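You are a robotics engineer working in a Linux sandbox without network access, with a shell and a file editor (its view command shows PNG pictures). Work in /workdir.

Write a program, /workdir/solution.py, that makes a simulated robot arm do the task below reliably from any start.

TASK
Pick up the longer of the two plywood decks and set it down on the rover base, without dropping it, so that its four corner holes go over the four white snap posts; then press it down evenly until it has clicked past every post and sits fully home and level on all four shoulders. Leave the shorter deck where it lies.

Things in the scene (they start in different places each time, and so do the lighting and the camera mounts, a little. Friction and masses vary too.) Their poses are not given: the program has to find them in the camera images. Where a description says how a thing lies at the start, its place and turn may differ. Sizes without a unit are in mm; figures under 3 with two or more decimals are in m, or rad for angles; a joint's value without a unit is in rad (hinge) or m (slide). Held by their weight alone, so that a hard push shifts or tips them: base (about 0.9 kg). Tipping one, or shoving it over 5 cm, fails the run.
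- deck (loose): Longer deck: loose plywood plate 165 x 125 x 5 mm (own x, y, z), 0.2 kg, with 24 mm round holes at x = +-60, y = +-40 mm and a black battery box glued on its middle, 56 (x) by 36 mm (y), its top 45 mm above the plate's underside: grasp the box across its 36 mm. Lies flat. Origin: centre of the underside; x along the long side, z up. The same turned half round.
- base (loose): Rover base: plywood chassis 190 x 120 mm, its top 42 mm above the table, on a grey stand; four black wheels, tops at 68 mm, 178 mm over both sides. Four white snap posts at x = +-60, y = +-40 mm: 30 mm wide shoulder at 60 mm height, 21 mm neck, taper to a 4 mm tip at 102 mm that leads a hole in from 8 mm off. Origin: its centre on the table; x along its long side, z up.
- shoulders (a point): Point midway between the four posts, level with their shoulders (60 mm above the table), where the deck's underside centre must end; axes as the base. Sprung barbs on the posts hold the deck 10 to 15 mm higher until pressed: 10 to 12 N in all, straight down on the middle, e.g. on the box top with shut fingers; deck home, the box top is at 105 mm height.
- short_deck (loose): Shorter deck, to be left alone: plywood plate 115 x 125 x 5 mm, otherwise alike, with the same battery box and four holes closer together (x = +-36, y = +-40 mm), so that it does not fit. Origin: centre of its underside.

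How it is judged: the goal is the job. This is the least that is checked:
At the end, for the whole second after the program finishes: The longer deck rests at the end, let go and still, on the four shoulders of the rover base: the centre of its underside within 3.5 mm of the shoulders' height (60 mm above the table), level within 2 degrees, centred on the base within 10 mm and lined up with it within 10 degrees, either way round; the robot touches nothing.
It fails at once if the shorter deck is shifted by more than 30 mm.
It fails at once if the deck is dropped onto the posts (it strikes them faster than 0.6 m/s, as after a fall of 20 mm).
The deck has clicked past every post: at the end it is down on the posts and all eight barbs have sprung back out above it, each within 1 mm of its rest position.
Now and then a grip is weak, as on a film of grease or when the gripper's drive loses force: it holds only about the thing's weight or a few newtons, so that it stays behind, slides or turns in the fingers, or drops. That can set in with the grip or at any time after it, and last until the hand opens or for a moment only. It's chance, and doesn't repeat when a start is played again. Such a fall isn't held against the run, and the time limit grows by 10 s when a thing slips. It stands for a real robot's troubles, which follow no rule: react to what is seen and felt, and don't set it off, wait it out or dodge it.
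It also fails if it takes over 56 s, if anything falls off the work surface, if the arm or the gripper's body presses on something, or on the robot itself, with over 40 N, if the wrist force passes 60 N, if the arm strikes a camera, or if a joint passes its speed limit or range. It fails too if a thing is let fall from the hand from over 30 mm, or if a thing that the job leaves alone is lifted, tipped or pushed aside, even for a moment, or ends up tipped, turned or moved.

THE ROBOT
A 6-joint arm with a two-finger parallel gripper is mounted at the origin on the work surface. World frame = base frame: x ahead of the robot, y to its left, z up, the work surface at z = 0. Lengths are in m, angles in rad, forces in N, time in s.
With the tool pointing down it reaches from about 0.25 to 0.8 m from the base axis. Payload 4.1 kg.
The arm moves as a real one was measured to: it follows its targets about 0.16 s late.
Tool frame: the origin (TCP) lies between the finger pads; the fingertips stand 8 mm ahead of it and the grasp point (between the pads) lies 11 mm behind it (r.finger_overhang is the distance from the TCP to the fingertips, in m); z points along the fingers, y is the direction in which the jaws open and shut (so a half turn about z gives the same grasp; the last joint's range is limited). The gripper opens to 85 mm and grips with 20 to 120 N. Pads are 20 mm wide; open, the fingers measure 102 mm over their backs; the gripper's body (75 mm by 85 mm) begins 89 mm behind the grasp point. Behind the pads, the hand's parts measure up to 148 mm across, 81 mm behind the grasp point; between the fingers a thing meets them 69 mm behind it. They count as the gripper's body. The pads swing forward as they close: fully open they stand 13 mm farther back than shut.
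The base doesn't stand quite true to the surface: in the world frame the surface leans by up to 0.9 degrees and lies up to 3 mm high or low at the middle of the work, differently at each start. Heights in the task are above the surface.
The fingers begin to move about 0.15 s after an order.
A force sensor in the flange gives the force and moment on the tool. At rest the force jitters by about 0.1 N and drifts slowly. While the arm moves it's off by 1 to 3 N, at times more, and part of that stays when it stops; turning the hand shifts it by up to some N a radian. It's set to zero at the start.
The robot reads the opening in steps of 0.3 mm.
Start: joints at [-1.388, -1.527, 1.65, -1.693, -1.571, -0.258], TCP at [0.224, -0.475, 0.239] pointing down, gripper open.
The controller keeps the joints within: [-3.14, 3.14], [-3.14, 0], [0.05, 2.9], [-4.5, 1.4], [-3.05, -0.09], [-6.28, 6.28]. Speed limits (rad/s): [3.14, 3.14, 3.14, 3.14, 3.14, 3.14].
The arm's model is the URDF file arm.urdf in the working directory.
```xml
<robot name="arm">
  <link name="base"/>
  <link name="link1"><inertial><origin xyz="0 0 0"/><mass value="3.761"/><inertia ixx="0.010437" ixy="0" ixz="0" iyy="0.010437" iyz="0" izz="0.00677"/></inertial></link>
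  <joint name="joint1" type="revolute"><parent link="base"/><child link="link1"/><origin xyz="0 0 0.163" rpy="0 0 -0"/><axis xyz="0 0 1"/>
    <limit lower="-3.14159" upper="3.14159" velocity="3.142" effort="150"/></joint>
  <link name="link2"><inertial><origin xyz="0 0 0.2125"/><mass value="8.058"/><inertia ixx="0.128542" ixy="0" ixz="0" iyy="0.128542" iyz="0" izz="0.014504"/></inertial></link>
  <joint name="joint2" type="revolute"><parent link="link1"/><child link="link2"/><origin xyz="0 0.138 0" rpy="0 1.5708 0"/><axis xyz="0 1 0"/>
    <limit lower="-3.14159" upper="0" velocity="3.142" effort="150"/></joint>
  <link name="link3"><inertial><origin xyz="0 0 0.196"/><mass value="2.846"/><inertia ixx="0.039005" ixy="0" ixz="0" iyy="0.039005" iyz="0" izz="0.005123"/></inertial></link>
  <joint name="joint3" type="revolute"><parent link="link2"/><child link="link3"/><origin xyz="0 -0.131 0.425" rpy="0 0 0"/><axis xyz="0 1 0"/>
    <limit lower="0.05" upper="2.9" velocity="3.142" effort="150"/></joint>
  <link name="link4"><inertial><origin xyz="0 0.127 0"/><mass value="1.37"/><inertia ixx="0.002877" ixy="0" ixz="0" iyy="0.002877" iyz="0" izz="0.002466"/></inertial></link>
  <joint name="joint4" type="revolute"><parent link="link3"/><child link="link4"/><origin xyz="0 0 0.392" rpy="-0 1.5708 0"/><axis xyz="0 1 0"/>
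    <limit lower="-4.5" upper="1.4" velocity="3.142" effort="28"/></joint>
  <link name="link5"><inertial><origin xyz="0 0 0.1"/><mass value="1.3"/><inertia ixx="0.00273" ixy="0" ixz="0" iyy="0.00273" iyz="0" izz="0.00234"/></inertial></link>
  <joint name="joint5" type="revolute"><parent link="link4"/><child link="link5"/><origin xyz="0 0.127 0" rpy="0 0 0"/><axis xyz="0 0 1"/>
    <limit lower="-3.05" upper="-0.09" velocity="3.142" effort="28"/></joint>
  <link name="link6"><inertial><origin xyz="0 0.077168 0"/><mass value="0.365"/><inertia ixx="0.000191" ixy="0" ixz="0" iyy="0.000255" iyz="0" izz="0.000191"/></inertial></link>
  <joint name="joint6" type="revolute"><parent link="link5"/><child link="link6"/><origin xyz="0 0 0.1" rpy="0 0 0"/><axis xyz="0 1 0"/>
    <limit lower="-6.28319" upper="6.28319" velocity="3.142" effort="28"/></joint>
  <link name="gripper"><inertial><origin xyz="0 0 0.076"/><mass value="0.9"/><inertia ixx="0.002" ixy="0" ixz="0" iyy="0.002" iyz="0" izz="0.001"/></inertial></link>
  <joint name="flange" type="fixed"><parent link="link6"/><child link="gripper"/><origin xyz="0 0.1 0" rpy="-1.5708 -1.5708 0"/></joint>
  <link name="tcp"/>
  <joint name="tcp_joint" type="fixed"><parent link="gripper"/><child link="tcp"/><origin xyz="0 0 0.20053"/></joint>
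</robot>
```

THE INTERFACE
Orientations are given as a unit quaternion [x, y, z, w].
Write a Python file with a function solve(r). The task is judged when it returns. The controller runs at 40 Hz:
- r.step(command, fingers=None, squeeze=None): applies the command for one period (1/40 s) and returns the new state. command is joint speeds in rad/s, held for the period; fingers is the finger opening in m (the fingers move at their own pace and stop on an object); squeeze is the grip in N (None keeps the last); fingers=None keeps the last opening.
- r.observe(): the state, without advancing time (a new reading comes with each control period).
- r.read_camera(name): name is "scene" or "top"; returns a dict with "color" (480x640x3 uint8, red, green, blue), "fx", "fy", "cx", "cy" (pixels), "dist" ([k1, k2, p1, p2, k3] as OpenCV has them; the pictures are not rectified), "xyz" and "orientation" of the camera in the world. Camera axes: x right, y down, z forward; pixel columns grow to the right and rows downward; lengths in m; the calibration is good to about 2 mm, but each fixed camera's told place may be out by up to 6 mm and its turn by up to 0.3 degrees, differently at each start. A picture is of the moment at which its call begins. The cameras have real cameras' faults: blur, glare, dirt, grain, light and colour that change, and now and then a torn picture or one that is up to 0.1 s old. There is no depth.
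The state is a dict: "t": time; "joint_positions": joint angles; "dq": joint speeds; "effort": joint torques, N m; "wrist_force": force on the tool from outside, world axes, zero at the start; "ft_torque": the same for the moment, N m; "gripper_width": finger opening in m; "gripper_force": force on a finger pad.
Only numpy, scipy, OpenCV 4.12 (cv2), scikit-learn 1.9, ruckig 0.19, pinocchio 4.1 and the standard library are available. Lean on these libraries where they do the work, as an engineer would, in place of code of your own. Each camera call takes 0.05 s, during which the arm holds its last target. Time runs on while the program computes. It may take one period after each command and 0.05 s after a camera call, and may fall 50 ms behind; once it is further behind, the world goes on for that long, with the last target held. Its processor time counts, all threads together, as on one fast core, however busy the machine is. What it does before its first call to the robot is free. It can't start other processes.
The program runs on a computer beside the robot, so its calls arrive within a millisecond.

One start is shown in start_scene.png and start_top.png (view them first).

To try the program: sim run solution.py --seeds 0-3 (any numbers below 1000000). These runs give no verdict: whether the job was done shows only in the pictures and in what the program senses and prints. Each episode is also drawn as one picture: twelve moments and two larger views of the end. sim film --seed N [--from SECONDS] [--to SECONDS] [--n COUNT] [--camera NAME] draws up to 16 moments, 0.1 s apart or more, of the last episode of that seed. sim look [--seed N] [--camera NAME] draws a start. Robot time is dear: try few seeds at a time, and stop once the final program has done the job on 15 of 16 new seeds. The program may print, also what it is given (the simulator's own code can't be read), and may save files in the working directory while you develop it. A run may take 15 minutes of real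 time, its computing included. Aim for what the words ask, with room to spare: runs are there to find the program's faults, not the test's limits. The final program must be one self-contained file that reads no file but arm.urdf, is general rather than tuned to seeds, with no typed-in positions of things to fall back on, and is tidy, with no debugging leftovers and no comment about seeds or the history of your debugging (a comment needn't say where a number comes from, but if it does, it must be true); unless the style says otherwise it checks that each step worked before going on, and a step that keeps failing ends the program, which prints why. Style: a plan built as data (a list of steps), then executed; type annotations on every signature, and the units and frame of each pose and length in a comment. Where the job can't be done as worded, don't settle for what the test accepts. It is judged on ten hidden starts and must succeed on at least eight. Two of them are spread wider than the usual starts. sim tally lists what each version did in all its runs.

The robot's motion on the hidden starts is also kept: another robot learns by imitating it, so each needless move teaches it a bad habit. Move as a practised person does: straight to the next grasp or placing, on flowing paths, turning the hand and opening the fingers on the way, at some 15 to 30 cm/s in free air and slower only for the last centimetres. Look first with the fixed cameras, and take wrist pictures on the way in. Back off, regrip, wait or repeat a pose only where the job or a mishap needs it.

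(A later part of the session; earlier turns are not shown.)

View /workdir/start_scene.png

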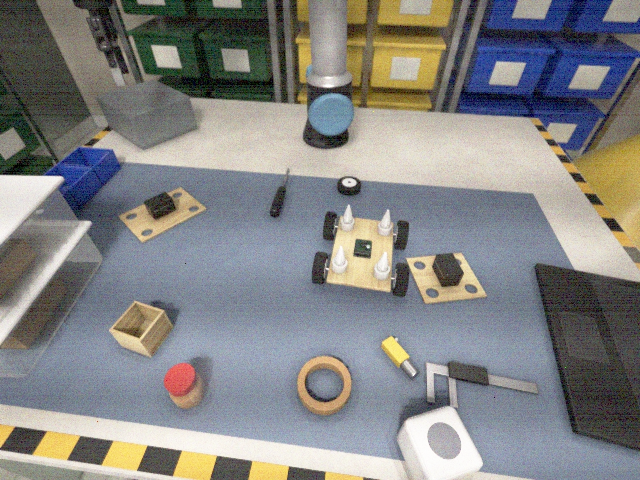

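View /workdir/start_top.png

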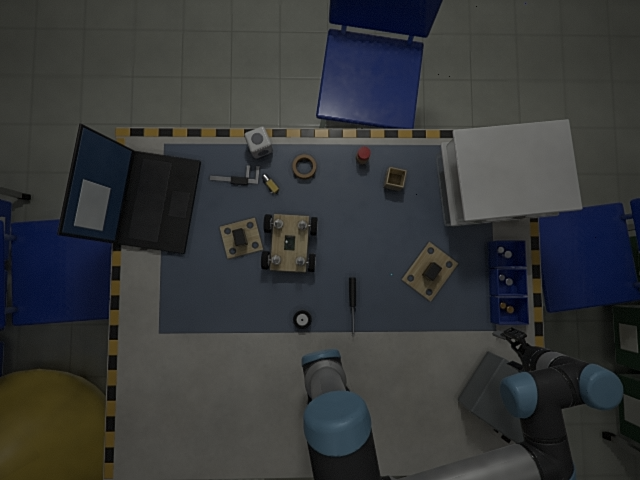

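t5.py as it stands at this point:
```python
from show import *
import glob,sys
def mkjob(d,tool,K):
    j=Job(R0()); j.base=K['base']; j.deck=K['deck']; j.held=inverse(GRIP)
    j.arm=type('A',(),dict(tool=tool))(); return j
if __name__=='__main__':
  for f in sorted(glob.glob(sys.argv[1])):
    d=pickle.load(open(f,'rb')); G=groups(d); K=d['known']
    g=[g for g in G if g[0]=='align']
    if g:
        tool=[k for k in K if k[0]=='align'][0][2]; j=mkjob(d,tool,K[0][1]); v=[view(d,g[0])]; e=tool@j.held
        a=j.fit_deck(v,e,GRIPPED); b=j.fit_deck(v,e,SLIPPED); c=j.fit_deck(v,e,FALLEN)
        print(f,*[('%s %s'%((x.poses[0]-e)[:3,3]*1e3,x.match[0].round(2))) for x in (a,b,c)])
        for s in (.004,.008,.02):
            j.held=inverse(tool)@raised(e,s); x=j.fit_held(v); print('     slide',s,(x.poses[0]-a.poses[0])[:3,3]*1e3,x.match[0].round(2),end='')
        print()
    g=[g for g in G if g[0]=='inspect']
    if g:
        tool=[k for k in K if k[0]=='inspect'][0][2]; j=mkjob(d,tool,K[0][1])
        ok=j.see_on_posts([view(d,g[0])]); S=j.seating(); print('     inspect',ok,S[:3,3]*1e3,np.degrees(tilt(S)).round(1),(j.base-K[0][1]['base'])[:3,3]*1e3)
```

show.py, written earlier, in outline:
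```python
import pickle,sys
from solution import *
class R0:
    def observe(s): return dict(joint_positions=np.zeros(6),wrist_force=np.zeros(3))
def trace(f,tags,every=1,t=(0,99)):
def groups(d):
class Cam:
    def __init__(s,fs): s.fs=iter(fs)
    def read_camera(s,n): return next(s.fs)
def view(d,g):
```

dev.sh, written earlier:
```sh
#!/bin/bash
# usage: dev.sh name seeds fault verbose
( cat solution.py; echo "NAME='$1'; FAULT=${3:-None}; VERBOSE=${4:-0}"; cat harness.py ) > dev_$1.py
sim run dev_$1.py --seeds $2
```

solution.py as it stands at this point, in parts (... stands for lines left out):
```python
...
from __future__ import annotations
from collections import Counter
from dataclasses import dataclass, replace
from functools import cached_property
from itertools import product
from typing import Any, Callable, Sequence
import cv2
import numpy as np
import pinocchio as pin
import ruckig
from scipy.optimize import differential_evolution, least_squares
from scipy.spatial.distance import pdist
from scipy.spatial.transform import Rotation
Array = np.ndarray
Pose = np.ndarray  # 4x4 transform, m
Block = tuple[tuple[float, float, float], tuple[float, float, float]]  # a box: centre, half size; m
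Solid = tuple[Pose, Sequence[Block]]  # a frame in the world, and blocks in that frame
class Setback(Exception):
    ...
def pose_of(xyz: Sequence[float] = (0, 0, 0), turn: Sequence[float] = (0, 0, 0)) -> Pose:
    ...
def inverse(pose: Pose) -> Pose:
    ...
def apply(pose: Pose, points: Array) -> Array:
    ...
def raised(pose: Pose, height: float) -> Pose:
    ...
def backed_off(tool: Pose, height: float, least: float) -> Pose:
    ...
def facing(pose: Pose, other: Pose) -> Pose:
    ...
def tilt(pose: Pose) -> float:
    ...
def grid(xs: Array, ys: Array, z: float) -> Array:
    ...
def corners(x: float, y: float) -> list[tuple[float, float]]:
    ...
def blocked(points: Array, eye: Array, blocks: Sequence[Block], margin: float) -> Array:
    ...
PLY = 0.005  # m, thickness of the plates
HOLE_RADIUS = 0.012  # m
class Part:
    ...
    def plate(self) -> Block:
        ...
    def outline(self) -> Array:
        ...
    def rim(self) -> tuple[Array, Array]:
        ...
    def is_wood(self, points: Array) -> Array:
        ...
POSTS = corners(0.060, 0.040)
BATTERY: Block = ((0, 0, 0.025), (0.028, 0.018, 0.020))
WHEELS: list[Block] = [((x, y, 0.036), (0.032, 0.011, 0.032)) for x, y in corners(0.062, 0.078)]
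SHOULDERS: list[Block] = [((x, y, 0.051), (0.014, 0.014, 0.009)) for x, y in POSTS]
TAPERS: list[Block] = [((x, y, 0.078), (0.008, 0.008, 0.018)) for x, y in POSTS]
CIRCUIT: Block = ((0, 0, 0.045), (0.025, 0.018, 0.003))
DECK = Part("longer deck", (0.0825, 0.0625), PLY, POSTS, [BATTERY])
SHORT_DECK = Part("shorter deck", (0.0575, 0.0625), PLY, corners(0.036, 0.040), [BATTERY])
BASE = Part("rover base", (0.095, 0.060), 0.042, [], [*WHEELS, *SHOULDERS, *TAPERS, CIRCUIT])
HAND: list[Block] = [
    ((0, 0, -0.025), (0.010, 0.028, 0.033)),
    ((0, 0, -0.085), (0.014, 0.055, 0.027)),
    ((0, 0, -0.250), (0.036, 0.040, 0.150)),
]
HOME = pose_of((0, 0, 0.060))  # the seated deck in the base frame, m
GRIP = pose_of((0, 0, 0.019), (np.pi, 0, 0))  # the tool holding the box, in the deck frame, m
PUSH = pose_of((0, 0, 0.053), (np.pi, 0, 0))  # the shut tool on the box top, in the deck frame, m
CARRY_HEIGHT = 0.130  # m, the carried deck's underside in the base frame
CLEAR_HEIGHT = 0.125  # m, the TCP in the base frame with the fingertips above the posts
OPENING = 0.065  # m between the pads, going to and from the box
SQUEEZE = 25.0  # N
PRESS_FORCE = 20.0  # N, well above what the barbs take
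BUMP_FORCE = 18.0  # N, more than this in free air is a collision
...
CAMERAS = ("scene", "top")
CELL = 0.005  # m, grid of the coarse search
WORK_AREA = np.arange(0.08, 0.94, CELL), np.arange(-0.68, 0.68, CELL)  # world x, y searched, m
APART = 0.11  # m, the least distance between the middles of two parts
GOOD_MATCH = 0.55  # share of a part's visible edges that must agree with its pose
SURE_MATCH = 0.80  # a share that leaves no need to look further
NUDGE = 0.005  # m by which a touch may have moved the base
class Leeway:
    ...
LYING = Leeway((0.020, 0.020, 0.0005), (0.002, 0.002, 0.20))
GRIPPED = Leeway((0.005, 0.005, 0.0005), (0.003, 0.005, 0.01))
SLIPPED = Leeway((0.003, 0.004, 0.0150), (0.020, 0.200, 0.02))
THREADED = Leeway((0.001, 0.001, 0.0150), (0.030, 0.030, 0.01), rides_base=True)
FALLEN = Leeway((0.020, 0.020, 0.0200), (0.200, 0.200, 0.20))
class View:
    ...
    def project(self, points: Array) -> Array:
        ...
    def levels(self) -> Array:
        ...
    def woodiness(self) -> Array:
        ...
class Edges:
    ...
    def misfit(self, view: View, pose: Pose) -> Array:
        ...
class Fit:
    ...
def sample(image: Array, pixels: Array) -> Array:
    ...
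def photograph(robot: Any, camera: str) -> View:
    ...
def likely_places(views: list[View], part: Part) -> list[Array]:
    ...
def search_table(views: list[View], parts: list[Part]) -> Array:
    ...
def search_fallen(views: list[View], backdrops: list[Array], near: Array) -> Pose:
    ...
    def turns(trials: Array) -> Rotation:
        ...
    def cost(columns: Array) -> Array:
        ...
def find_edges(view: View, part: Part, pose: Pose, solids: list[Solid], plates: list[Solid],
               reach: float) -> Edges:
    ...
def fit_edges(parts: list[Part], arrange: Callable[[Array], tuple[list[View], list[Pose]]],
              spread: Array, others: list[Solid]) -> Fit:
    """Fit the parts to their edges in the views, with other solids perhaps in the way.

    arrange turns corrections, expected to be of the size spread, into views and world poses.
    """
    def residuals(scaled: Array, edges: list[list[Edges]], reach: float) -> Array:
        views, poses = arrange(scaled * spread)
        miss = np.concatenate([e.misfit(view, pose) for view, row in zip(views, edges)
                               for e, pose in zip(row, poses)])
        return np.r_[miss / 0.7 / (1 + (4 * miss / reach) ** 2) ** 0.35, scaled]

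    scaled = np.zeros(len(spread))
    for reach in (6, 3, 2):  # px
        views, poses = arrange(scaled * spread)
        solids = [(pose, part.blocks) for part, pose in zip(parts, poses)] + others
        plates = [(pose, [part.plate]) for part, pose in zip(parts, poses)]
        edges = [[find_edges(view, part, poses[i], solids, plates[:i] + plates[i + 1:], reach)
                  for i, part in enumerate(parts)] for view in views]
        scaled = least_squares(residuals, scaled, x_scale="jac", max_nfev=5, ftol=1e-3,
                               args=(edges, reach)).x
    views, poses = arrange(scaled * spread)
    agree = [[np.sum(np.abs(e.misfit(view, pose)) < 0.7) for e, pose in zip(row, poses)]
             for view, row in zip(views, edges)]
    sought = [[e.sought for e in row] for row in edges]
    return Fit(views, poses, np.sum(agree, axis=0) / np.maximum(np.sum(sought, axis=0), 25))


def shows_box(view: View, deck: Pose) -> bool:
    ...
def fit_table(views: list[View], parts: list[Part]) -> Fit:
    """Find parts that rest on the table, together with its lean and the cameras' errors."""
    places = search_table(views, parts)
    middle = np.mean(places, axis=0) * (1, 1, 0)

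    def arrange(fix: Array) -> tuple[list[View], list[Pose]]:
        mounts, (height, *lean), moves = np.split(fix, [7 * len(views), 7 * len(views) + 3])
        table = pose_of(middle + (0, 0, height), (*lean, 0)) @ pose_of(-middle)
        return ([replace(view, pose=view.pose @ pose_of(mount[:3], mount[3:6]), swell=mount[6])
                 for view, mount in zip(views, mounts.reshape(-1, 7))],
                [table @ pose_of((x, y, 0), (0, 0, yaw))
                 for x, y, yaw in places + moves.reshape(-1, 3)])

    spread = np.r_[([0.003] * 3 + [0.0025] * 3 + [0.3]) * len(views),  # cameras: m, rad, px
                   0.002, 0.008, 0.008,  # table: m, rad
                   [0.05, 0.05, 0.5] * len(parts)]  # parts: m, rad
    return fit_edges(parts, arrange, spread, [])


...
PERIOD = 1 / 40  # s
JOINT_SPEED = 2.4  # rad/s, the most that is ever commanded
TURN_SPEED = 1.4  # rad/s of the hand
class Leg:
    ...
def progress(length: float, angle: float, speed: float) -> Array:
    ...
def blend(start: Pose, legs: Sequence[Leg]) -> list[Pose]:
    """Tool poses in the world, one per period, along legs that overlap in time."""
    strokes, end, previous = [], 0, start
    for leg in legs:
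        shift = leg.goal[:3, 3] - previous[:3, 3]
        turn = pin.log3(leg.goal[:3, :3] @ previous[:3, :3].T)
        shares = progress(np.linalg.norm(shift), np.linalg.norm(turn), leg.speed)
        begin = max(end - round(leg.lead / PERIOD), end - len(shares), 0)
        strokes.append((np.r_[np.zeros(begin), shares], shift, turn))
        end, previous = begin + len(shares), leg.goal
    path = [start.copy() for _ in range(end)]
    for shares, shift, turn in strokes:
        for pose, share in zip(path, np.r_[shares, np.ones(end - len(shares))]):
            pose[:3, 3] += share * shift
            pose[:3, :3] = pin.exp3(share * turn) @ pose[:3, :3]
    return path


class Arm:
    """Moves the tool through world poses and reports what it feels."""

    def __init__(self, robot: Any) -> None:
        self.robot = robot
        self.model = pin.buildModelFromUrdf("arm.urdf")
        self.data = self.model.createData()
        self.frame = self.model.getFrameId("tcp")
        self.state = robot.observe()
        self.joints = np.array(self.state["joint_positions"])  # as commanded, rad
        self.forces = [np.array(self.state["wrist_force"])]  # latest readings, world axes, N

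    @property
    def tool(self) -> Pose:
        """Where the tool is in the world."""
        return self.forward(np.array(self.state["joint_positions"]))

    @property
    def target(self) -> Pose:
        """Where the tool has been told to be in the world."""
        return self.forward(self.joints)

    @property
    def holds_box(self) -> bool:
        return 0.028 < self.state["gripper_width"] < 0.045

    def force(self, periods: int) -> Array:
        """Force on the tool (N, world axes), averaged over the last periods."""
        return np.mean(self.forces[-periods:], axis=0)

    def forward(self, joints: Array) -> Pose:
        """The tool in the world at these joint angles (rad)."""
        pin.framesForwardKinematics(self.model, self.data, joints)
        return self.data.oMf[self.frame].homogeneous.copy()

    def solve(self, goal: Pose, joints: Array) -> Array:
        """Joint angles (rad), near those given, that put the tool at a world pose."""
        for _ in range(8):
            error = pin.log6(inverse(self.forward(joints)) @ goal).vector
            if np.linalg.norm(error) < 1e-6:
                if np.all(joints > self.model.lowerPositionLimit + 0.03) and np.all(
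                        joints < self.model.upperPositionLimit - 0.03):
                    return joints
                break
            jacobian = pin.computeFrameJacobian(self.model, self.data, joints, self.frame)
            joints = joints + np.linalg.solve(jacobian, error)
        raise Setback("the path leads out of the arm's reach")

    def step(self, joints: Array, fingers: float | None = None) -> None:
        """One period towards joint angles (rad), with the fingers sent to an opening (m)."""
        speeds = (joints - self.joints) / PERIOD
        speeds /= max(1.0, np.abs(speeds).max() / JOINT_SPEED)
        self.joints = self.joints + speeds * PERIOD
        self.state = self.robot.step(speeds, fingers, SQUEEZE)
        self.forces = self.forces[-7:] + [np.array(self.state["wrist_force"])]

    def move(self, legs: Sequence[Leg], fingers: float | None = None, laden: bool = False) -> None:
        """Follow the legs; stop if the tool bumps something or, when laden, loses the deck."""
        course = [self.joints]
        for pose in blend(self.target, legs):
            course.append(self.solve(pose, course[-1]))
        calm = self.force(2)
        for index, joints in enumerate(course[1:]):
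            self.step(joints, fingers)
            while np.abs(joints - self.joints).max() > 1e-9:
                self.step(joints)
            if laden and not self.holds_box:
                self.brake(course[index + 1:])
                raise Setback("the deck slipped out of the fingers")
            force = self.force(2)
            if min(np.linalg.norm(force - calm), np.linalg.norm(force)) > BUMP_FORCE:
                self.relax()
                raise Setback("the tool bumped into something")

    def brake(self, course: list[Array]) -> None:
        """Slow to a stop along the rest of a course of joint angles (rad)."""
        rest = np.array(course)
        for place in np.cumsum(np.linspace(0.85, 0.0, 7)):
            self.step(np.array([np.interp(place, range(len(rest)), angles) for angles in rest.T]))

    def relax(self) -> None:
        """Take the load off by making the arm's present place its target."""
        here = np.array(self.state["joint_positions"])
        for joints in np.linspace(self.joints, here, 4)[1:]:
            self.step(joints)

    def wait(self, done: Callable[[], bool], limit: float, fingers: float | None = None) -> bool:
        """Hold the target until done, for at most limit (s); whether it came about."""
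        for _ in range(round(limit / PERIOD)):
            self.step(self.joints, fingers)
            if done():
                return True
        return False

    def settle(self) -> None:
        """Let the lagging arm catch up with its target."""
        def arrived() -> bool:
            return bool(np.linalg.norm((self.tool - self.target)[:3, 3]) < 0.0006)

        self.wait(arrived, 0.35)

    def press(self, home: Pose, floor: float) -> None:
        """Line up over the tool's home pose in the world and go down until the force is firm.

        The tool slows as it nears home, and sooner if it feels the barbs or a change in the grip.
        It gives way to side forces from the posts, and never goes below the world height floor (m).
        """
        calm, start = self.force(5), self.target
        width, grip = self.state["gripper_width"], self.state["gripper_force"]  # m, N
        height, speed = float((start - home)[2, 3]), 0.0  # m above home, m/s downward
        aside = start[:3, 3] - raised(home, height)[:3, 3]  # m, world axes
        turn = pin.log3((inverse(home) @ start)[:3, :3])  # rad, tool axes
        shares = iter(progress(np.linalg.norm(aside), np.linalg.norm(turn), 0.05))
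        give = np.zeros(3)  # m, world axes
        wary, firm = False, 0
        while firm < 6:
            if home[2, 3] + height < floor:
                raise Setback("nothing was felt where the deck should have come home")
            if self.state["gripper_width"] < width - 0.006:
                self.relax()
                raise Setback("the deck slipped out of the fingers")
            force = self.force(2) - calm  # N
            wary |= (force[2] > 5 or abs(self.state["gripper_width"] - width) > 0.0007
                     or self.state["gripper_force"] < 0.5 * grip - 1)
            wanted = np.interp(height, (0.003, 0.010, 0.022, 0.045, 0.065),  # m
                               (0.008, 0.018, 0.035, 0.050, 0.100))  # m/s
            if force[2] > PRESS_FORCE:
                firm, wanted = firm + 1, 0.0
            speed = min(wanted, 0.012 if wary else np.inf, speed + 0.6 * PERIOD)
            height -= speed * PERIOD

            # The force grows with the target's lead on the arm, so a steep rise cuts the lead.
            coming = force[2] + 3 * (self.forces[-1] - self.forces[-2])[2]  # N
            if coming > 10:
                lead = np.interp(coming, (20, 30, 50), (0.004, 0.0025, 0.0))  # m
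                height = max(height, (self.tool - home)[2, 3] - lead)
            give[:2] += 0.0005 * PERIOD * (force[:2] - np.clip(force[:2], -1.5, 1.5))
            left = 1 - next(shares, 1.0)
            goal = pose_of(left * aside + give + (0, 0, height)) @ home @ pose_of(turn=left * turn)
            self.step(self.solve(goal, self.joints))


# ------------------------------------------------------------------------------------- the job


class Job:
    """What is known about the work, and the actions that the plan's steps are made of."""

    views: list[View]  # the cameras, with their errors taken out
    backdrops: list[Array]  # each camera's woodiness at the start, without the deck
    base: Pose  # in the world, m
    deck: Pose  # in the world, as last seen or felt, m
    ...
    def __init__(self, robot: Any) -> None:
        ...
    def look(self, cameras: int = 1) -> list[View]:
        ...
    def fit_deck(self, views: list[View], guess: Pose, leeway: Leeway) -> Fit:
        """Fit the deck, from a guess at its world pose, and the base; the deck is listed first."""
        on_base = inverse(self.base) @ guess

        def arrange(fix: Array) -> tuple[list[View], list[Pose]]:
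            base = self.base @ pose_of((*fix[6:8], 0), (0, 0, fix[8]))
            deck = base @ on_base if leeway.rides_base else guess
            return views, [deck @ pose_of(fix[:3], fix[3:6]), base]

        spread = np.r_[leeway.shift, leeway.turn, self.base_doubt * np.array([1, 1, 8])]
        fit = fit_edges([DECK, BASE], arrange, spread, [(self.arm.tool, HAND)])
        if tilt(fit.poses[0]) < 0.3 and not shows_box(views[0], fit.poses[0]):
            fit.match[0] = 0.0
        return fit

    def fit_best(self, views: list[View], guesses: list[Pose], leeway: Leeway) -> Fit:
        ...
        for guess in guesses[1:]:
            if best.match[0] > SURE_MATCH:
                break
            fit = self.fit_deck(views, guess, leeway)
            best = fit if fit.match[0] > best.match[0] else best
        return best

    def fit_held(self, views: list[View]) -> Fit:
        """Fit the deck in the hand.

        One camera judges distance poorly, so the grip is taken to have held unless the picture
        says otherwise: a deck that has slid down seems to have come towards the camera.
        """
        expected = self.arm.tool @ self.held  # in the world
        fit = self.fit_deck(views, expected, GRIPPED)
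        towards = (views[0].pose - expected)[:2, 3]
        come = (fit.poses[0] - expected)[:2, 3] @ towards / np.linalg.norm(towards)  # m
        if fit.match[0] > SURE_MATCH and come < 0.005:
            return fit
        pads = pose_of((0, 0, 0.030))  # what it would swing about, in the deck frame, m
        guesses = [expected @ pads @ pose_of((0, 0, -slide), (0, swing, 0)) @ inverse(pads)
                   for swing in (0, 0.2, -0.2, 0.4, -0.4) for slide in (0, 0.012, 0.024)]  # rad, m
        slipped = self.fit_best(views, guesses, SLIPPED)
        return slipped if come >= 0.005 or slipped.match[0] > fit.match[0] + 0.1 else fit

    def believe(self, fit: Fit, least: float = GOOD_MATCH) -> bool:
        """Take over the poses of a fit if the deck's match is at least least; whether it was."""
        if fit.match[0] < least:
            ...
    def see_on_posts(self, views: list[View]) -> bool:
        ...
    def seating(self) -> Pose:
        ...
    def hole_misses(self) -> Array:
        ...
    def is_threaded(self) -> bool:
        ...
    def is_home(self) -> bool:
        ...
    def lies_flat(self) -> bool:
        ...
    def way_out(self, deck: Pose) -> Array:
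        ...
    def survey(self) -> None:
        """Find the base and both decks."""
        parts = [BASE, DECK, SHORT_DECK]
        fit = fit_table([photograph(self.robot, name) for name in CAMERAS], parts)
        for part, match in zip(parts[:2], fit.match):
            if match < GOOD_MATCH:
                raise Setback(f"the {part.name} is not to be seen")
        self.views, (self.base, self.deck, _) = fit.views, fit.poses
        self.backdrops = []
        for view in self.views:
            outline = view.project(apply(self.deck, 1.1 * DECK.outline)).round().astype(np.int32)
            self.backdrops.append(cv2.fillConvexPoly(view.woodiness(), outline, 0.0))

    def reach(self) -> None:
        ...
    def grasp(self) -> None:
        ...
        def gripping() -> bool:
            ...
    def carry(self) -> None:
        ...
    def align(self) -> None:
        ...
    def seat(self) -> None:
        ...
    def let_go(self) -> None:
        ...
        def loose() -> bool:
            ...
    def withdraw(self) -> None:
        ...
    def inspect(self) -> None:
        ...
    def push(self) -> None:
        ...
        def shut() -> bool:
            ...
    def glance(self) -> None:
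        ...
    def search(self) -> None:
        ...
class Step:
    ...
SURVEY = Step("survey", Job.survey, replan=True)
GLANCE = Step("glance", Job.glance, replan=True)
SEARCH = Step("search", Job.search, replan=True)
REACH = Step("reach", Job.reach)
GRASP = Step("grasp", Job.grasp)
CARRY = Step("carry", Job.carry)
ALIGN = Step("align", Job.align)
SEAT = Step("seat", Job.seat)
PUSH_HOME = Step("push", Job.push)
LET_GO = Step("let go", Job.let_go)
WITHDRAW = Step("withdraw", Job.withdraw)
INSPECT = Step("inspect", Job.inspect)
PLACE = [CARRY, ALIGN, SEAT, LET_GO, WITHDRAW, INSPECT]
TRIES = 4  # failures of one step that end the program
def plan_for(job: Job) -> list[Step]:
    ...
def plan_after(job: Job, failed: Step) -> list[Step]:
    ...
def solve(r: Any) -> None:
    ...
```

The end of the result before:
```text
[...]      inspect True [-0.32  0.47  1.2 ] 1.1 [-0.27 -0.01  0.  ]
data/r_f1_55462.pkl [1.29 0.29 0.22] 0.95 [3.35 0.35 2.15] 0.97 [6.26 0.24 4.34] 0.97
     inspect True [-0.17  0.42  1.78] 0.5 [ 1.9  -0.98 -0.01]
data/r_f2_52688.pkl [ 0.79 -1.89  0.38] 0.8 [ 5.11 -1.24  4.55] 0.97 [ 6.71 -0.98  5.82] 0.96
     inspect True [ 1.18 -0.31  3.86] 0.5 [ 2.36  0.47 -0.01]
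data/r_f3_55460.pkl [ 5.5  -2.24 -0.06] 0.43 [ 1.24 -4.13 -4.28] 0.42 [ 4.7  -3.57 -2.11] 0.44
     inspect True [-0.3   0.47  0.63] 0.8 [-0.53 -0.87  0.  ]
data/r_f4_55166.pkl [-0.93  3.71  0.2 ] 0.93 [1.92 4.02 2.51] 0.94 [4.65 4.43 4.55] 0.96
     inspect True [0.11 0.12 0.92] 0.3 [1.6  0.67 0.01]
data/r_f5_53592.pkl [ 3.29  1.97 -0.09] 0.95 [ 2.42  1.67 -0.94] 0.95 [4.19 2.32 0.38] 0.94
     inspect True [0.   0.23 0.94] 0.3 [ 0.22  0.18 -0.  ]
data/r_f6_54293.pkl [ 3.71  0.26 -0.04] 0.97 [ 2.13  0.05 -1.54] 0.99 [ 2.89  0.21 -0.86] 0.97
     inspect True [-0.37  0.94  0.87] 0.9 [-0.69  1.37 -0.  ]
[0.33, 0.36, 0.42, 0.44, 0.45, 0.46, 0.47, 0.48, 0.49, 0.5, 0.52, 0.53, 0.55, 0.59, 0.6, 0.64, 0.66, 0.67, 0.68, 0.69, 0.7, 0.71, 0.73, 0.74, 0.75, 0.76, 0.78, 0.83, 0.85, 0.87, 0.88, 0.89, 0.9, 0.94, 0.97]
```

```bash
cd /workdir; python - <<'E'
s=open('solution.py').read()
a="        return slipped if come >= 0.005 or slipped.match[0] > fit.match[0] + 0.1 else fit\n"
assert a in s
s=s.replace(a,'''        sunk = (expected - slipped.poses[0])[2, 3] > 0.002
        return slipped if sunk or fit.match[0] < GOOD_MATCH else fit
''')
open('solution.py','w').write(s)
E
./dev.sh b 100-107 | grep -v -e drawn -e '^  printed'
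```

```text
seed 100: ran (10.86 s, 0.28 s of it while the program computed)
  peaks (forces smoothed over 0.04 s; joint_speed as a share of its limit): {'wrist_N': 27.66, 'joint_speed': 0.44}
    survey    0.00 +0.58 F[0 0 0] base [586.  -59.5  -1.4] deck [ 419.  -321.3    1.3] out [0. 0. 0.]
    carry     2.93 +2.25 F[3.5 2.8 6.1]
    align     5.18 +0.33 F[1.5 0.8 0.5] seating [ 2.6  2.8 69.9] [ 0.  -0.1 -0.3] match [(96, 92)]
    seat      5.51 +2.75 F[ 7.8  2.2 29.2] seating [-0.8 -0.   1.1] [-0.   0.2  0. ] Fend [-6.8  2.2 28.9]
    inspect   9.26 +0.30 F[0.5 1.3 1.4] seating [-0.3  0.5  2.2] [0.5 0.1 0.2] match [(94, 96)]
    The deck is home on all four shoulders.
    data/r_b_54728.pkl
seed 101: ran (13.03 s, 0.28 s of it while the program computed)
  peaks (forces smoothed over 0.04 s; joint_speed as a share of its limit): {'wrist_N': 24.72, 'joint_speed': 0.45}
    survey    0.00 +0.58 F[0 0 0] base [568.8  43.1  -2. ] deck [535.4 359.   -4.1] out [0. 0. 0.]
    carry     5.03 +2.25 F[3.9 4.1 5.6]
    align     7.28 +0.35 F[0.5 0.4 0.6] seating [-2.  -2.  69.9] [ 0.  -0.1 -0.3] match [(92, 100)]
    seat      7.63 +2.80 F[ 8.4  2.1 27.7] seating [-0.6  0.1  0.4] [0.  0.2 0. ] Fend [-5.1  1.1 23.6]
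    inspect  11.43 +0.30 F[0.6 0.9 1.1] seating [-0.3  0.6  1.7] [ 0.7 -0.  -0. ] match [(100, 96)]
    The deck is home on all four shoulders.
    data/r_b_56082.pkl
seed 102: ran (11.24 s, 0.29 s of it while the program computed)
  peaks (forces smoothed over 0.04 s; joint_speed as a share of its limit): {'wrist_N': 32.52, 'joint_speed': 0.24}
    survey    0.00 +0.59 F[0 0 0] base [438.   33.6  -0.8] deck [ 508.7 -260.6   -3.9] out [0. 0. 0.]
    carry     3.29 +2.20 F[2.4 2.1 5.2]
    align     5.49 +0.33 F[0.5 1.  0.4] seating [ 1.4  1.5 69.9] [ 0.   0.1 -0.3] match [(87, 92)]
    seat      5.82 +2.80 F[10.8  1.6 34.6] seating [-0.7  0.1 -0.2] [0.  0.2 0. ] Fend [-7.9  1.2 30.8]
    inspect   9.62 +0.33 F[0.4 0.4 0.6] seating [-0.1  0.   0.9] [ 0.5 -0.7  0. ] match [(100, 100)]
    The deck is home on all four shoulders.
    data/r_b_55962.pkl
seed 103: ran (12.69 s, 0.32 s of it while the program computed)
  peaks (forces smoothed over 0.04 s; joint_speed as a share of its limit): {'wrist_N': 25.99, 'joint_speed': 0.37}
    survey    0.00 +0.62 F[0 0 0] base [ 652.8 -103.5   -2.4] deck [480.2 208.   -2.3] out [0. 0. 0.]
    carry     4.52 +2.40 F[3.9 2.  5.8]
    align     6.92 +0.35 F[1. 1. 1.] seating [-1.   1.  69.6] [ 0.  -0.1 -0.1] match [(97, 100)]
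    seat      7.27 +2.82 F[ 7.7  1.6 27.2] seating [ 0.6 -0.4  0.7] [-0.1 -0.2  0. ] Fend [-6.5  0.7 26.5]
    inspect  11.09 +0.30 F[0.6 0.4 0.5] seating [ 0.2 -0.4  1.4] [-0.4 -0.4 -0.1] match [(95, 96)]
    The deck is home on all four shoulders.
    data/r_b_55866.pkl
seed 104: ran (12.4 s, 0.28 s of it while the program computed)
  peaks (forces smoothed over 0.04 s; joint_speed as a share of its limit): {'wrist_N': 28.02, 'joint_speed': 0.31}
    survey    0.00 +0.57 F[0 0 0] base [535.  115.6  -2.1] deck [373.7 278.2  -0.7] out [0. 0. 0.]
    carry     4.60 +1.95 F[2.8 1.8 4.8]
    align     6.55 +0.35 F[0.4 0.8 0.9] seating [ 0.5 -1.2 70. ] [ 0.1 -0.1 -0.3] match [(87, 94)]
    seat      6.90 +2.90 F[ 9.2  1.5 29.9] seating [-0.2 -0.  -0.8] [-0.   0.2  0. ] Fend [-8.9 -1.3 29.9]
    inspect  10.80 +0.30 F[0.5 0.6 0.7] seating [-0.2  0.3  0.7] [ 0.8 -0.2  0.1] match [(100, 96)]
    The deck is home on all four shoulders.
    data/r_b_54133.pkl
seed 105: ran (11.32 s, 0.29 s of it while the program computed)
  peaks (forces smoothed over 0.04 s; joint_speed as a share of its limit): {'wrist_N': 26.73, 'joint_speed': 0.47}
    survey    0.00 +0.59 F[0 0 0] base [654.9 -31.   -0.8] deck [ 354.1 -372.7    1.4] out [0. 0. 0.]
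    carry     2.69 +2.75 F[3.  2.7 6.1]
    align     5.44 +0.38 F[0.8 0.3 0.5] seating [-1.6  1.3 69.8] [-0.   0.1 -0.4] match [(87, 100)]
    seat      5.82 +2.90 F[ 7.8  2.3 28.3] seating [ 0.5 -0.2 -0.1] [-0.1 -0.2  0. ] Fend [-7.   2.  28.1]
    inspect   9.72 +0.30 F[0.2 0.6 1.2] seating [ 0.1 -0.1  0.9] [-0.3  0.1  0.2] match [(92, 88)]
    The deck is home on all four shoulders.
    data/r_b_57371.pkl
seed 106: ran (12.88 s, 0.28 s of it while the program computed)
  peaks (forces smoothed over 0.04 s; joint_speed as a share of its limit): {'wrist_N': 29.73, 'joint_speed': 0.3}
    survey    0.00 +0.58 F[0 0 0] base [514.5  40.1  -0.5] deck [563.8 341.    2.9] out [0. 0. 0.]
    carry     4.98 +2.23 F[2.  4.7 5.8]
    align     7.21 +0.32 F[0.5 1.1 0.6] seating [ 1.1 -1.7 70.1] [-0. -0. -0.] match [(90, 100)]
    seat      7.53 +2.75 F[ 8.1  1.8 31.8] seating [ 1.  -0.2  0.7] [-0.1 -0.2  0. ] Fend [-7.6  0.  31.3]
    inspect  11.28 +0.30 F[1.6 0.6 1.1] seating [ 1.1 -0.3  2.1] [-1.1  0.4 -0. ] match [(94, 96)]
    The deck is home on all four shoulders.
    data/r_b_56909.pkl
seed 107: ran (13.76 s, 0.53 s of it while the program computed)
  peaks (forces smoothed over 0.04 s; joint_speed as a share of its limit): {'wrist_N': 26.54, 'joint_speed': 0.36}
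    survey    0.00 +0.56 F[0 0 0] base [ 483.7 -152.7   -1. ] deck [572.7 288.6  -1.7] out [0. 0. 0.]
    carry     4.83 +2.72 F[3.4 4.7 4.5]
    align     7.56 +0.62 F[1.2 1.3 0.4] seating [-1.   3.3 65.7] [ 0.6 -0.   0.2] match [(15, 89), (18, 89), (37, 100), (36, 100), (42, 100), (36, 100)]
    seat      8.18 +2.98 F[ 6.4  5.7 28.6] seating [-0.3  0.3 -2.2] [0.1 0.2 0. ] Fend [-5.6  5.7 28. ]
    inspect  12.16 +0.30 F[0.6 0.5 1.2] seating [-0.1  0.1  1.4] [ 0.6 -0.3  0.1] match [(94, 100)]
    The deck is home on all four shoulders.
    data/r_b_55559.pkl
8 run
```

```bash
cd /workdir; python t5.py 'data/r_b_55559*'; python - <<'E'
from show import *
f='data/r_b_55559.pkl'; trace(f,['carry'],8); trace(f,['seat'],4)
d=pickle.load(open(f,'rb')); G=groups(d); K=d['known']; b=K[0][1]['base']; k=[k for k in K if k[0]=='align'][0]
T=[tile(d,G[2],[(DECK,k[1]['deck'],(0,0,255)),(DECK,k[2]@inverse(GRIP),(255,0,0))],b[:3,3]+[0,0,.1],5,(660,700))]
v=view(d,G[2]); c=v.project(b[:3,3]+[0,0,.1]); T.append(np.dstack([cv2.resize(cv2.getRectSubPix(np.clip(v.wood*1.8+60,0,255).astype(np.uint8),(132,140),tuple(c)),(660,700),interpolation=cv2.INTER_CUBIC)]*3))
T.append(tile(d,G[3],[(BASE,K[-1][1]['base'],(255,0,0))],b[:3,3]+[0,0,.1],5,(660,700)))
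cv2.imwrite('pics/z.png',np.hstack(T))
E
```

View /workdir/pics/z.png

```text
data/r_b_55559.pkl [ 6.25 -1.79 -0.17] 0.76 [ 1.   -3.77 -3.83] 0.77 [-0.1  -4.26 -4.71] 0.78
     slide 0.004 [-5.2  -1.97 -3.62] 0.78     slide 0.008 [-5.38 -2.05 -3.76] 0.78     slide 0.02 [-5.39 -2.07 -3.78] 0.78
     inspect True [-0.12  0.07  1.35] 0.6 [ 3.86  0.28 -0.01]
carry 4.98 [ 89.12 441.37 -60.42] lead -2.4 [-1.43  0.59 -1.05] [ 0.03 -0.14  0.1 ] 35.0 26.8
carry 5.18 [ 88.6  441.19 -52.35] lead -20.9 [-1.61  0.35 -4.04] [-0.03 -0.02  0.07] 35.0 26.7
carry 5.38 [ 88.96 441.3  -18.59] lead -35.4 [-0.59  0.23 -3.66] [-0.02 -0.03  0.08] 35.0 26.7
carry 5.58 [ 89.38 441.2   28.21] lead -29.1 [-2.16 -0.28 -2.41] [ 0.01 -0.03  0.07] 35.0 26.7
carry 5.78 [ 87.51 432.63  60.32] lead -8.9 [-1.82  0.33 -2.19] [ 0.14 -0.06  0.1 ] 35.0 26.7
carry 5.98 [ 80.64 398.41  68.42] lead -1.0 [-0.82  1.76 -2.22] [ 0.11 -0.06  0.11] 35.0 26.7
carry 6.18 [ 70.4  346.47  69.26] lead -0.2 [-2.03  0.15 -2.82] [ 0.   -0.03  0.1 ] 35.0 26.7
carry 6.38 [ 59.46 291.83  69.41] lead -0.2 [-2.87  0.62 -2.24] [-0.01 -0.03  0.12] 35.0 26.7
carry 6.58 [ 48.39 236.98  69.47] lead -0.2 [-2.17  1.04 -2.51] [-0.01 -0.04  0.15] 35.0 26.7
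carry 6.78 [ 37.35 182.14  69.54] lead -0.2 [-2.35  1.79 -1.84] [-0.02 -0.06  0.16] 35.0 26.7
carry 6.98 [ 26.35 127.33  69.62] lead -0.2 [-2.84  1.23 -2.75] [-0.02 -0.06  0.18] 35.0 26.7
carry 7.18 [15.32 72.64 69.66] lead -0.3 [-3.21  1.69 -2.71] [-0.06 -0.04  0.18] 35.0 26.7
carry 7.38 [ 5.68 25.8  69.73] lead -0.3 [-3.75  1.37 -2.48] [-0.21 -0.03  0.2 ] 35.0 26.7
seat 8.21 [ 0.17  0.3  69.8 ] lead 0.2 [-2.9   2.48 -2.16] [-0.03 -0.05  0.2 ] 35.0 26.7
seat 8.31 [ 0.22  0.35 69.36] lead 5.0 [-2.88  2.48 -1.66] [-0.04 -0.06  0.2 ] 35.0 26.7
seat 8.41 [ 0.07  1.18 65.86] lead 9.5 [-3.47  1.41 -1.72] [-0.03 -0.09  0.19] 35.0 26.7
seat 8.51 [-0.3   2.7  59.47] lead 9.3 [-3.34  1.66 -2.82] [-0.03 -0.04  0.17] 35.0 26.7
seat 8.61 [-0.54  3.54 53.07] lead 7.9 [-3.7   2.14 -2.88] [-0.04 -0.05  0.2 ] 35.0 26.7
seat 8.71 [-0.58  3.78 47.59] lead 7.1 [-2.99  1.75 -1.5 ] [-0.04 -0.09  0.18] 35.0 26.7
seat 8.81 [-0.63  3.87 42.66] lead 6.5 [-3.2   2.18 -2.19] [-0.04 -0.07  0.19] 35.0 26.7
seat 8.91 [-0.62  3.89 38.13] lead 6.0 [-2.92  2.19 -2.68] [-0.07 -0.05  0.18] 35.0 26.7
seat 9.01 [-0.63  3.91 33.96] lead 5.6 [-3.16  1.97 -2.34] [-0.05 -0.05  0.18] 35.0 26.7
seat 9.11 [-0.61  3.89 30.04] lead 5.3 [-3.18  2.23 -2.6 ] [-0.07 -0.05  0.21] 35.0 26.7
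seat 9.21 [-0.64  3.93 26.34] lead 4.7 [-3.36  2.29 -2.55] [-0.05 -0.05  0.18] 35.0 26.7
seat 9.31 [-0.77  3.88 23.05] lead 4.1 [-6.75  2.72 -0.49] [0.02 0.98 0.24] 35.0 26.9
seat 9.41 [-0.83  3.88 20.11] lead 3.5 [-5.67  2.51 -0.7 ] [0.02 0.78 0.19] 35.0 26.9
seat 9.51 [-0.93  3.87 17.55] lead 3.0 [-5.8   2.62  0.1 ] [0.03 0.77 0.21] 35.0 26.9
seat 9.61 [-0.77  3.76 15.61] lead 2.7 [-5.55  1.76  4.32] [0.01 0.86 0.22] 35.0 27.3
seat 9.71 [-0.66  3.62 14.06] lead 2.4 [-5.94  2.4   7.58] [0.05 0.9  0.22] 35.0 27.7
seat 9.81 [-0.64  3.57 12.83] lead 2.4 [-6.04  2.01  8.84] [0.01 0.85 0.25] 35.0 27.8
seat 9.91 [-0.77  3.64 11.45] lead 2.2 [-4.98  1.24  3.8 ] [-0.06  0.46  0.24] 35.0 27.3
seat 10.01 [-0.99  3.71  9.97] lead 1.7 [-4.36  1.7   1.91] [-0.08  0.32  0.23] 35.0 27.1
seat 10.11 [-1.    3.72  8.88] lead 1.6 [-4.55  1.86  2.49] [-0.07  0.3   0.27] 35.0 27.1
seat 10.21 [-1.02  3.73  7.9 ] lead 1.4 [-4.    1.63  2.13] [-0.15  0.31  0.26] 35.0 27.1
seat 10.31 [-1.05  3.74  6.98] lead 1.3 [-3.96  1.1   0.75] [-0.21  0.18  0.26] 35.0 27.0
seat 10.41 [-1.16  3.8   5.97] lead 1.1 [-3.51  0.45 -3.62] [-0.3   0.02  0.24] 35.0 26.6
seat 10.51 [-1.39  3.92  4.84] lead 0.7 [-3.36  0.95 -6.95] [-0.33 -0.06  0.22] 35.0 26.2
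seat 10.61 [-1.4   3.98  3.99] lead 0.7 [-3.59  1.44 -6.01] [-0.3   0.01  0.21] 35.0 26.3
seat 10.71 [-1.28  3.91  3.34] lead 0.8 [-3.28  1.34 -2.33] [-0.14 -0.05  0.19] 35.0 26.6
seat 10.81 [-1.1   3.83  2.78] lead 1.1 [-4.51  3.2   3.64] [0.04 0.21 0.16] 35.0 27.2
seat 10.91 [-0.77  3.67  2.52] lead 1.6 [-6.48  4.54 11.99] [0.15 0.79 0.09] 35.0 28.0
seat 11.01 [-0.54  3.41  2.25] lead 2.1 [-7.6   5.94 18.99] [0.15 1.34 0.09] 35.0 28.5
seat 11.11 [-0.39  3.44  1.92] lead 1.8 [-8.16  7.46 24.44] [0.56 1.47 0.15] 35.0 28.7
```

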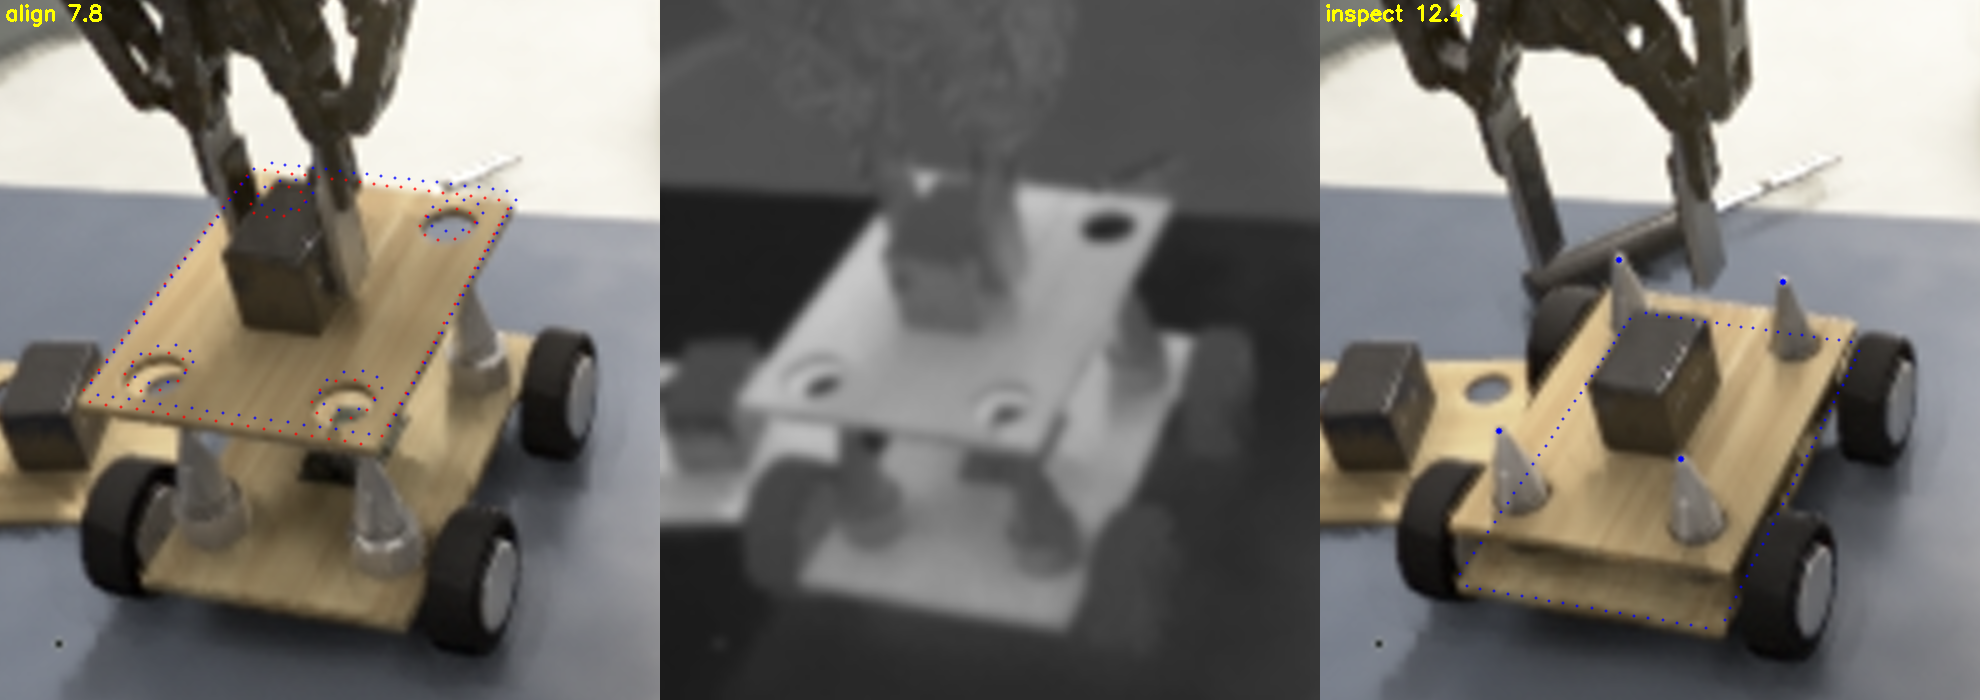

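```bash
cd /workdir; python - <<'E'
s=open('solution.py').read()
def rep(a,b):
    global s
    assert s.count(a)==1,a
    s=s.replace(a,b)
def between(a,b,new):
    global s
    i=s.index(a); j=s.index(b,i)
    s=s[:i]+new+s[j:]
between("    def fit_held(","        pads = pose_of(",'''    def fit_held(self, views: list[View]) -> Fit:
        """Fit the deck in the hand.

        To one camera, a deck that has slid down looks like one that has come nearer. A few mm of
        that are put down to the camera's error, and the more there is, the more to sliding.
        """
        expected = self.arm.tool @ self.held  # in the world
        fit = self.fit_deck(views, expected, GRIPPED)
        if fit.match[0] > 0.7:
            towards = (views[0].pose - expected)[:2, 3]
            come = (fit.poses[0] - expected)[:2, 3] @ towards / np.linalg.norm(towards)  # m
            if come < 0.0045:
                return fit
            sliding = replace(GRIPPED, shift=(0.003, 0.004, 0.4 * (come - 0.003)))
            return self.fit_deck(views, expected, sliding)
''')
rep('''              spread: Array, others: list[Solid]) -> Fit:
    """Fit the parts to their edges in the views, with other solids perhaps in the way.

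    arrange turns corrections, expected to be of the size spread, into views and world poses.
''','''              spread: Array, solids: Sequence[Solid] = (), plates: Sequence[Solid] = ()) -> Fit:
    """Fit the parts to their edges in the views, among other solids and plywood plates.

    arrange turns corrections, expected to be of the size spread, into views and world poses.
''')
between("        solids = [(pose, part.blocks)","        scaled = least_squares",'''        fittings = [(pose, part.blocks) for part, pose in zip(parts, poses)] + [*solids]
        boards = [(pose, [part.plate]) for part, pose in zip(parts, poses)] + [*plates]
        edges = [[find_edges(view, part, poses[i], fittings, boards[:i] + boards[i + 1:], reach)
                  for i, part in enumerate(parts)] for view in views]
''')
rep("fit_edges(parts, arrange, spread, [])","fit_edges(parts, arrange, spread)")
rep("arrange, spread, [(self.arm.tool, HAND)])","arrange, spread, [(self.arm.tool, HAND)],\n                        [(self.short_deck, [SHORT_DECK.plate])])")
rep("(self.base, self.deck, _) =","(self.base, self.deck, self.short_deck) =")
rep("    deck: Pose  # in the world, as last","    short_deck: Pose  # in the world, m\n    deck: Pose  # in the world, as last")
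open('solution.py','w').write(s)
E
cat > t8.py <<'E'
from show import *
from t5 import mkjob
import glob
for f in sorted(glob.glob('data/r_*')):
    d=pickle.load(open(f,'rb')); G=groups(d); K=d['known']
    if 'f3' in f: continue
    fit=fit_table([photograph(Cam(g[2]),g[1]) for g in G[:2]],[BASE,DECK,SHORT_DECK])
    g=[g for g in G if g[0]=='align'][0]; tool=[k for k in K if k[0]=='align'][0][2]
    j=mkjob(d,tool,K[0][1]); j.short_deck=fit.poses[2]; v=[view(d,g)]; e=tool@j.held
    a=j.fit_deck(v,e,GRIPPED); out=[]
    for s,sw in ((0,0),(.003,0),(.006,0),(.010,0),(.018,0),(.027,0),(.005,.1),(.015,-.3)):
        j.held=inverse(tool)@e@pose_of((0,0,.03))@pose_of(turn=(0,sw,0))@pose_of((0,0,s-.03)); x=j.fit_held(v)
        out.append('%4.1f/%3.1f/%2d'%(np.linalg.norm((x.poses[0]-a.poses[0])[:2,3])*1e3,np.degrees(tilt(inverse(a.poses[0])@x.poses[0])),x.match[0]*99))
    print(f[7:-4].ljust(9),(a.poses[0]-e)[:2,3]*1e3,*out)
E
python t8.py
```

```text
a_52465   [-2.38  3.39]  0.0/0.0/95  3.3/0.1/96  6.5/0.1/87  0.6/0.3/94  0.7/0.3/96  0.6/0.3/95  2.5/0.5/92  3.4/1.7/82
a_55636   [1.79 1.02]  0.0/0.0/97  2.5/0.1/96  2.9/0.1/96  2.4/0.1/96  0.4/0.6/97  0.6/0.6/99  2.7/5.7/69  0.5/0.6/83
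a_56159   [ 1.5  -0.89]  0.0/0.0/95  2.5/0.1/95  3.4/0.0/94  3.5/0.1/94  0.9/0.2/95  0.9/0.2/95  2.1/5.7/69  4.1/2.4/79
b_54133   [0.32 1.07]  0.0/0.0/86  3.1/0.1/86  4.3/0.1/86  3.7/0.1/86  1.6/0.6/87  1.8/0.5/87  0.6/0.8/87  2.5/0.4/86
b_54728   [-2.94 -1.49]  0.0/0.0/95  3.0/0.1/96  6.0/0.2/95  7.1/0.2/91  2.2/0.3/96  2.1/0.3/96  0.8/0.4/96  2.1/0.3/96
b_55559   [ 6.25 -1.79]  1.1/0.0/76  2.5/0.0/76  3.3/0.0/76  5.9/0.6/77  5.5/0.5/77  5.5/0.5/77  9.0/1.0/77  7.7/0.8/77
b_55866   [-1.02  0.4 ]  0.0/0.0/97  2.0/0.0/88  4.0/0.1/84  5.4/0.2/87  0.5/1.1/99  0.5/1.1/99  7.6/5.4/84  2.4/1.1/81
b_55962   [-1.56 -0.74]  0.0/0.0/86  3.5/0.1/87  5.4/0.0/86  1.4/0.3/85  1.5/0.2/87  1.5/0.3/85  0.2/0.2/86  2.6/0.4/85
b_56082   [2.39 1.51]  0.0/0.0/91  2.2/0.0/94  2.7/0.1/94  2.4/0.0/94  0.5/0.3/91  0.4/0.4/92  1.2/1.0/92  4.8/1.2/82
b_56909   [ 1.19 -2.18]  0.0/0.0/89  3.1/0.1/95  3.9/0.1/93  4.2/0.1/93  3.1/0.8/95  3.1/0.8/95  0.3/5.6/78  3.3/0.8/95
b_57371   [-1.28  1.31]  0.0/0.0/86  2.1/0.0/94  4.0/0.1/96  5.9/0.0/94  3.4/0.2/97  3.3/0.2/97  8.2/5.6/83  1.1/4.9/88
f0_55433  [-1.27  0.08]  0.0/0.0/95  2.9/0.0/87  5.5/0.0/70  0.6/0.4/95  0.5/0.4/95  0.6/0.4/95  2.3/0.4/96  0.4/0.5/94
f1_55462  [1.29 0.29]  0.0/0.0/93  3.1/0.1/96  3.8/0.1/95  3.5/0.1/95  2.1/0.0/96  2.2/0.1/96  2.6/5.6/79  5.4/1.2/82
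f2_52688  [ 0.79 -1.89]  0.0/0.0/79  3.1/0.1/86  4.7/0.2/92  5.0/0.2/90  2.0/3.6/85  2.0/3.7/83  2.5/5.6/72  1.3/3.2/84
f4_55166  [-0.93  3.71]  0.0/0.0/91  3.6/0.1/91  4.9/0.2/91  4.1/0.1/91  2.9/0.3/93  3.0/0.2/91  1.5/0.0/91  3.9/0.4/93
f5_53592  [3.29 1.97]  0.0/0.0/94  0.5/0.0/92  0.1/0.0/92  0.8/0.4/90  0.8/0.4/92  0.9/0.4/94  2.3/0.3/94  0.1/0.5/91
f6_54293  [3.71 0.26]  0.0/0.0/96  1.2/0.0/97  1.1/0.0/97  1.5/0.6/96  1.3/0.6/95  1.4/0.6/96  0.4/0.4/96  4.8/2.6/85
```

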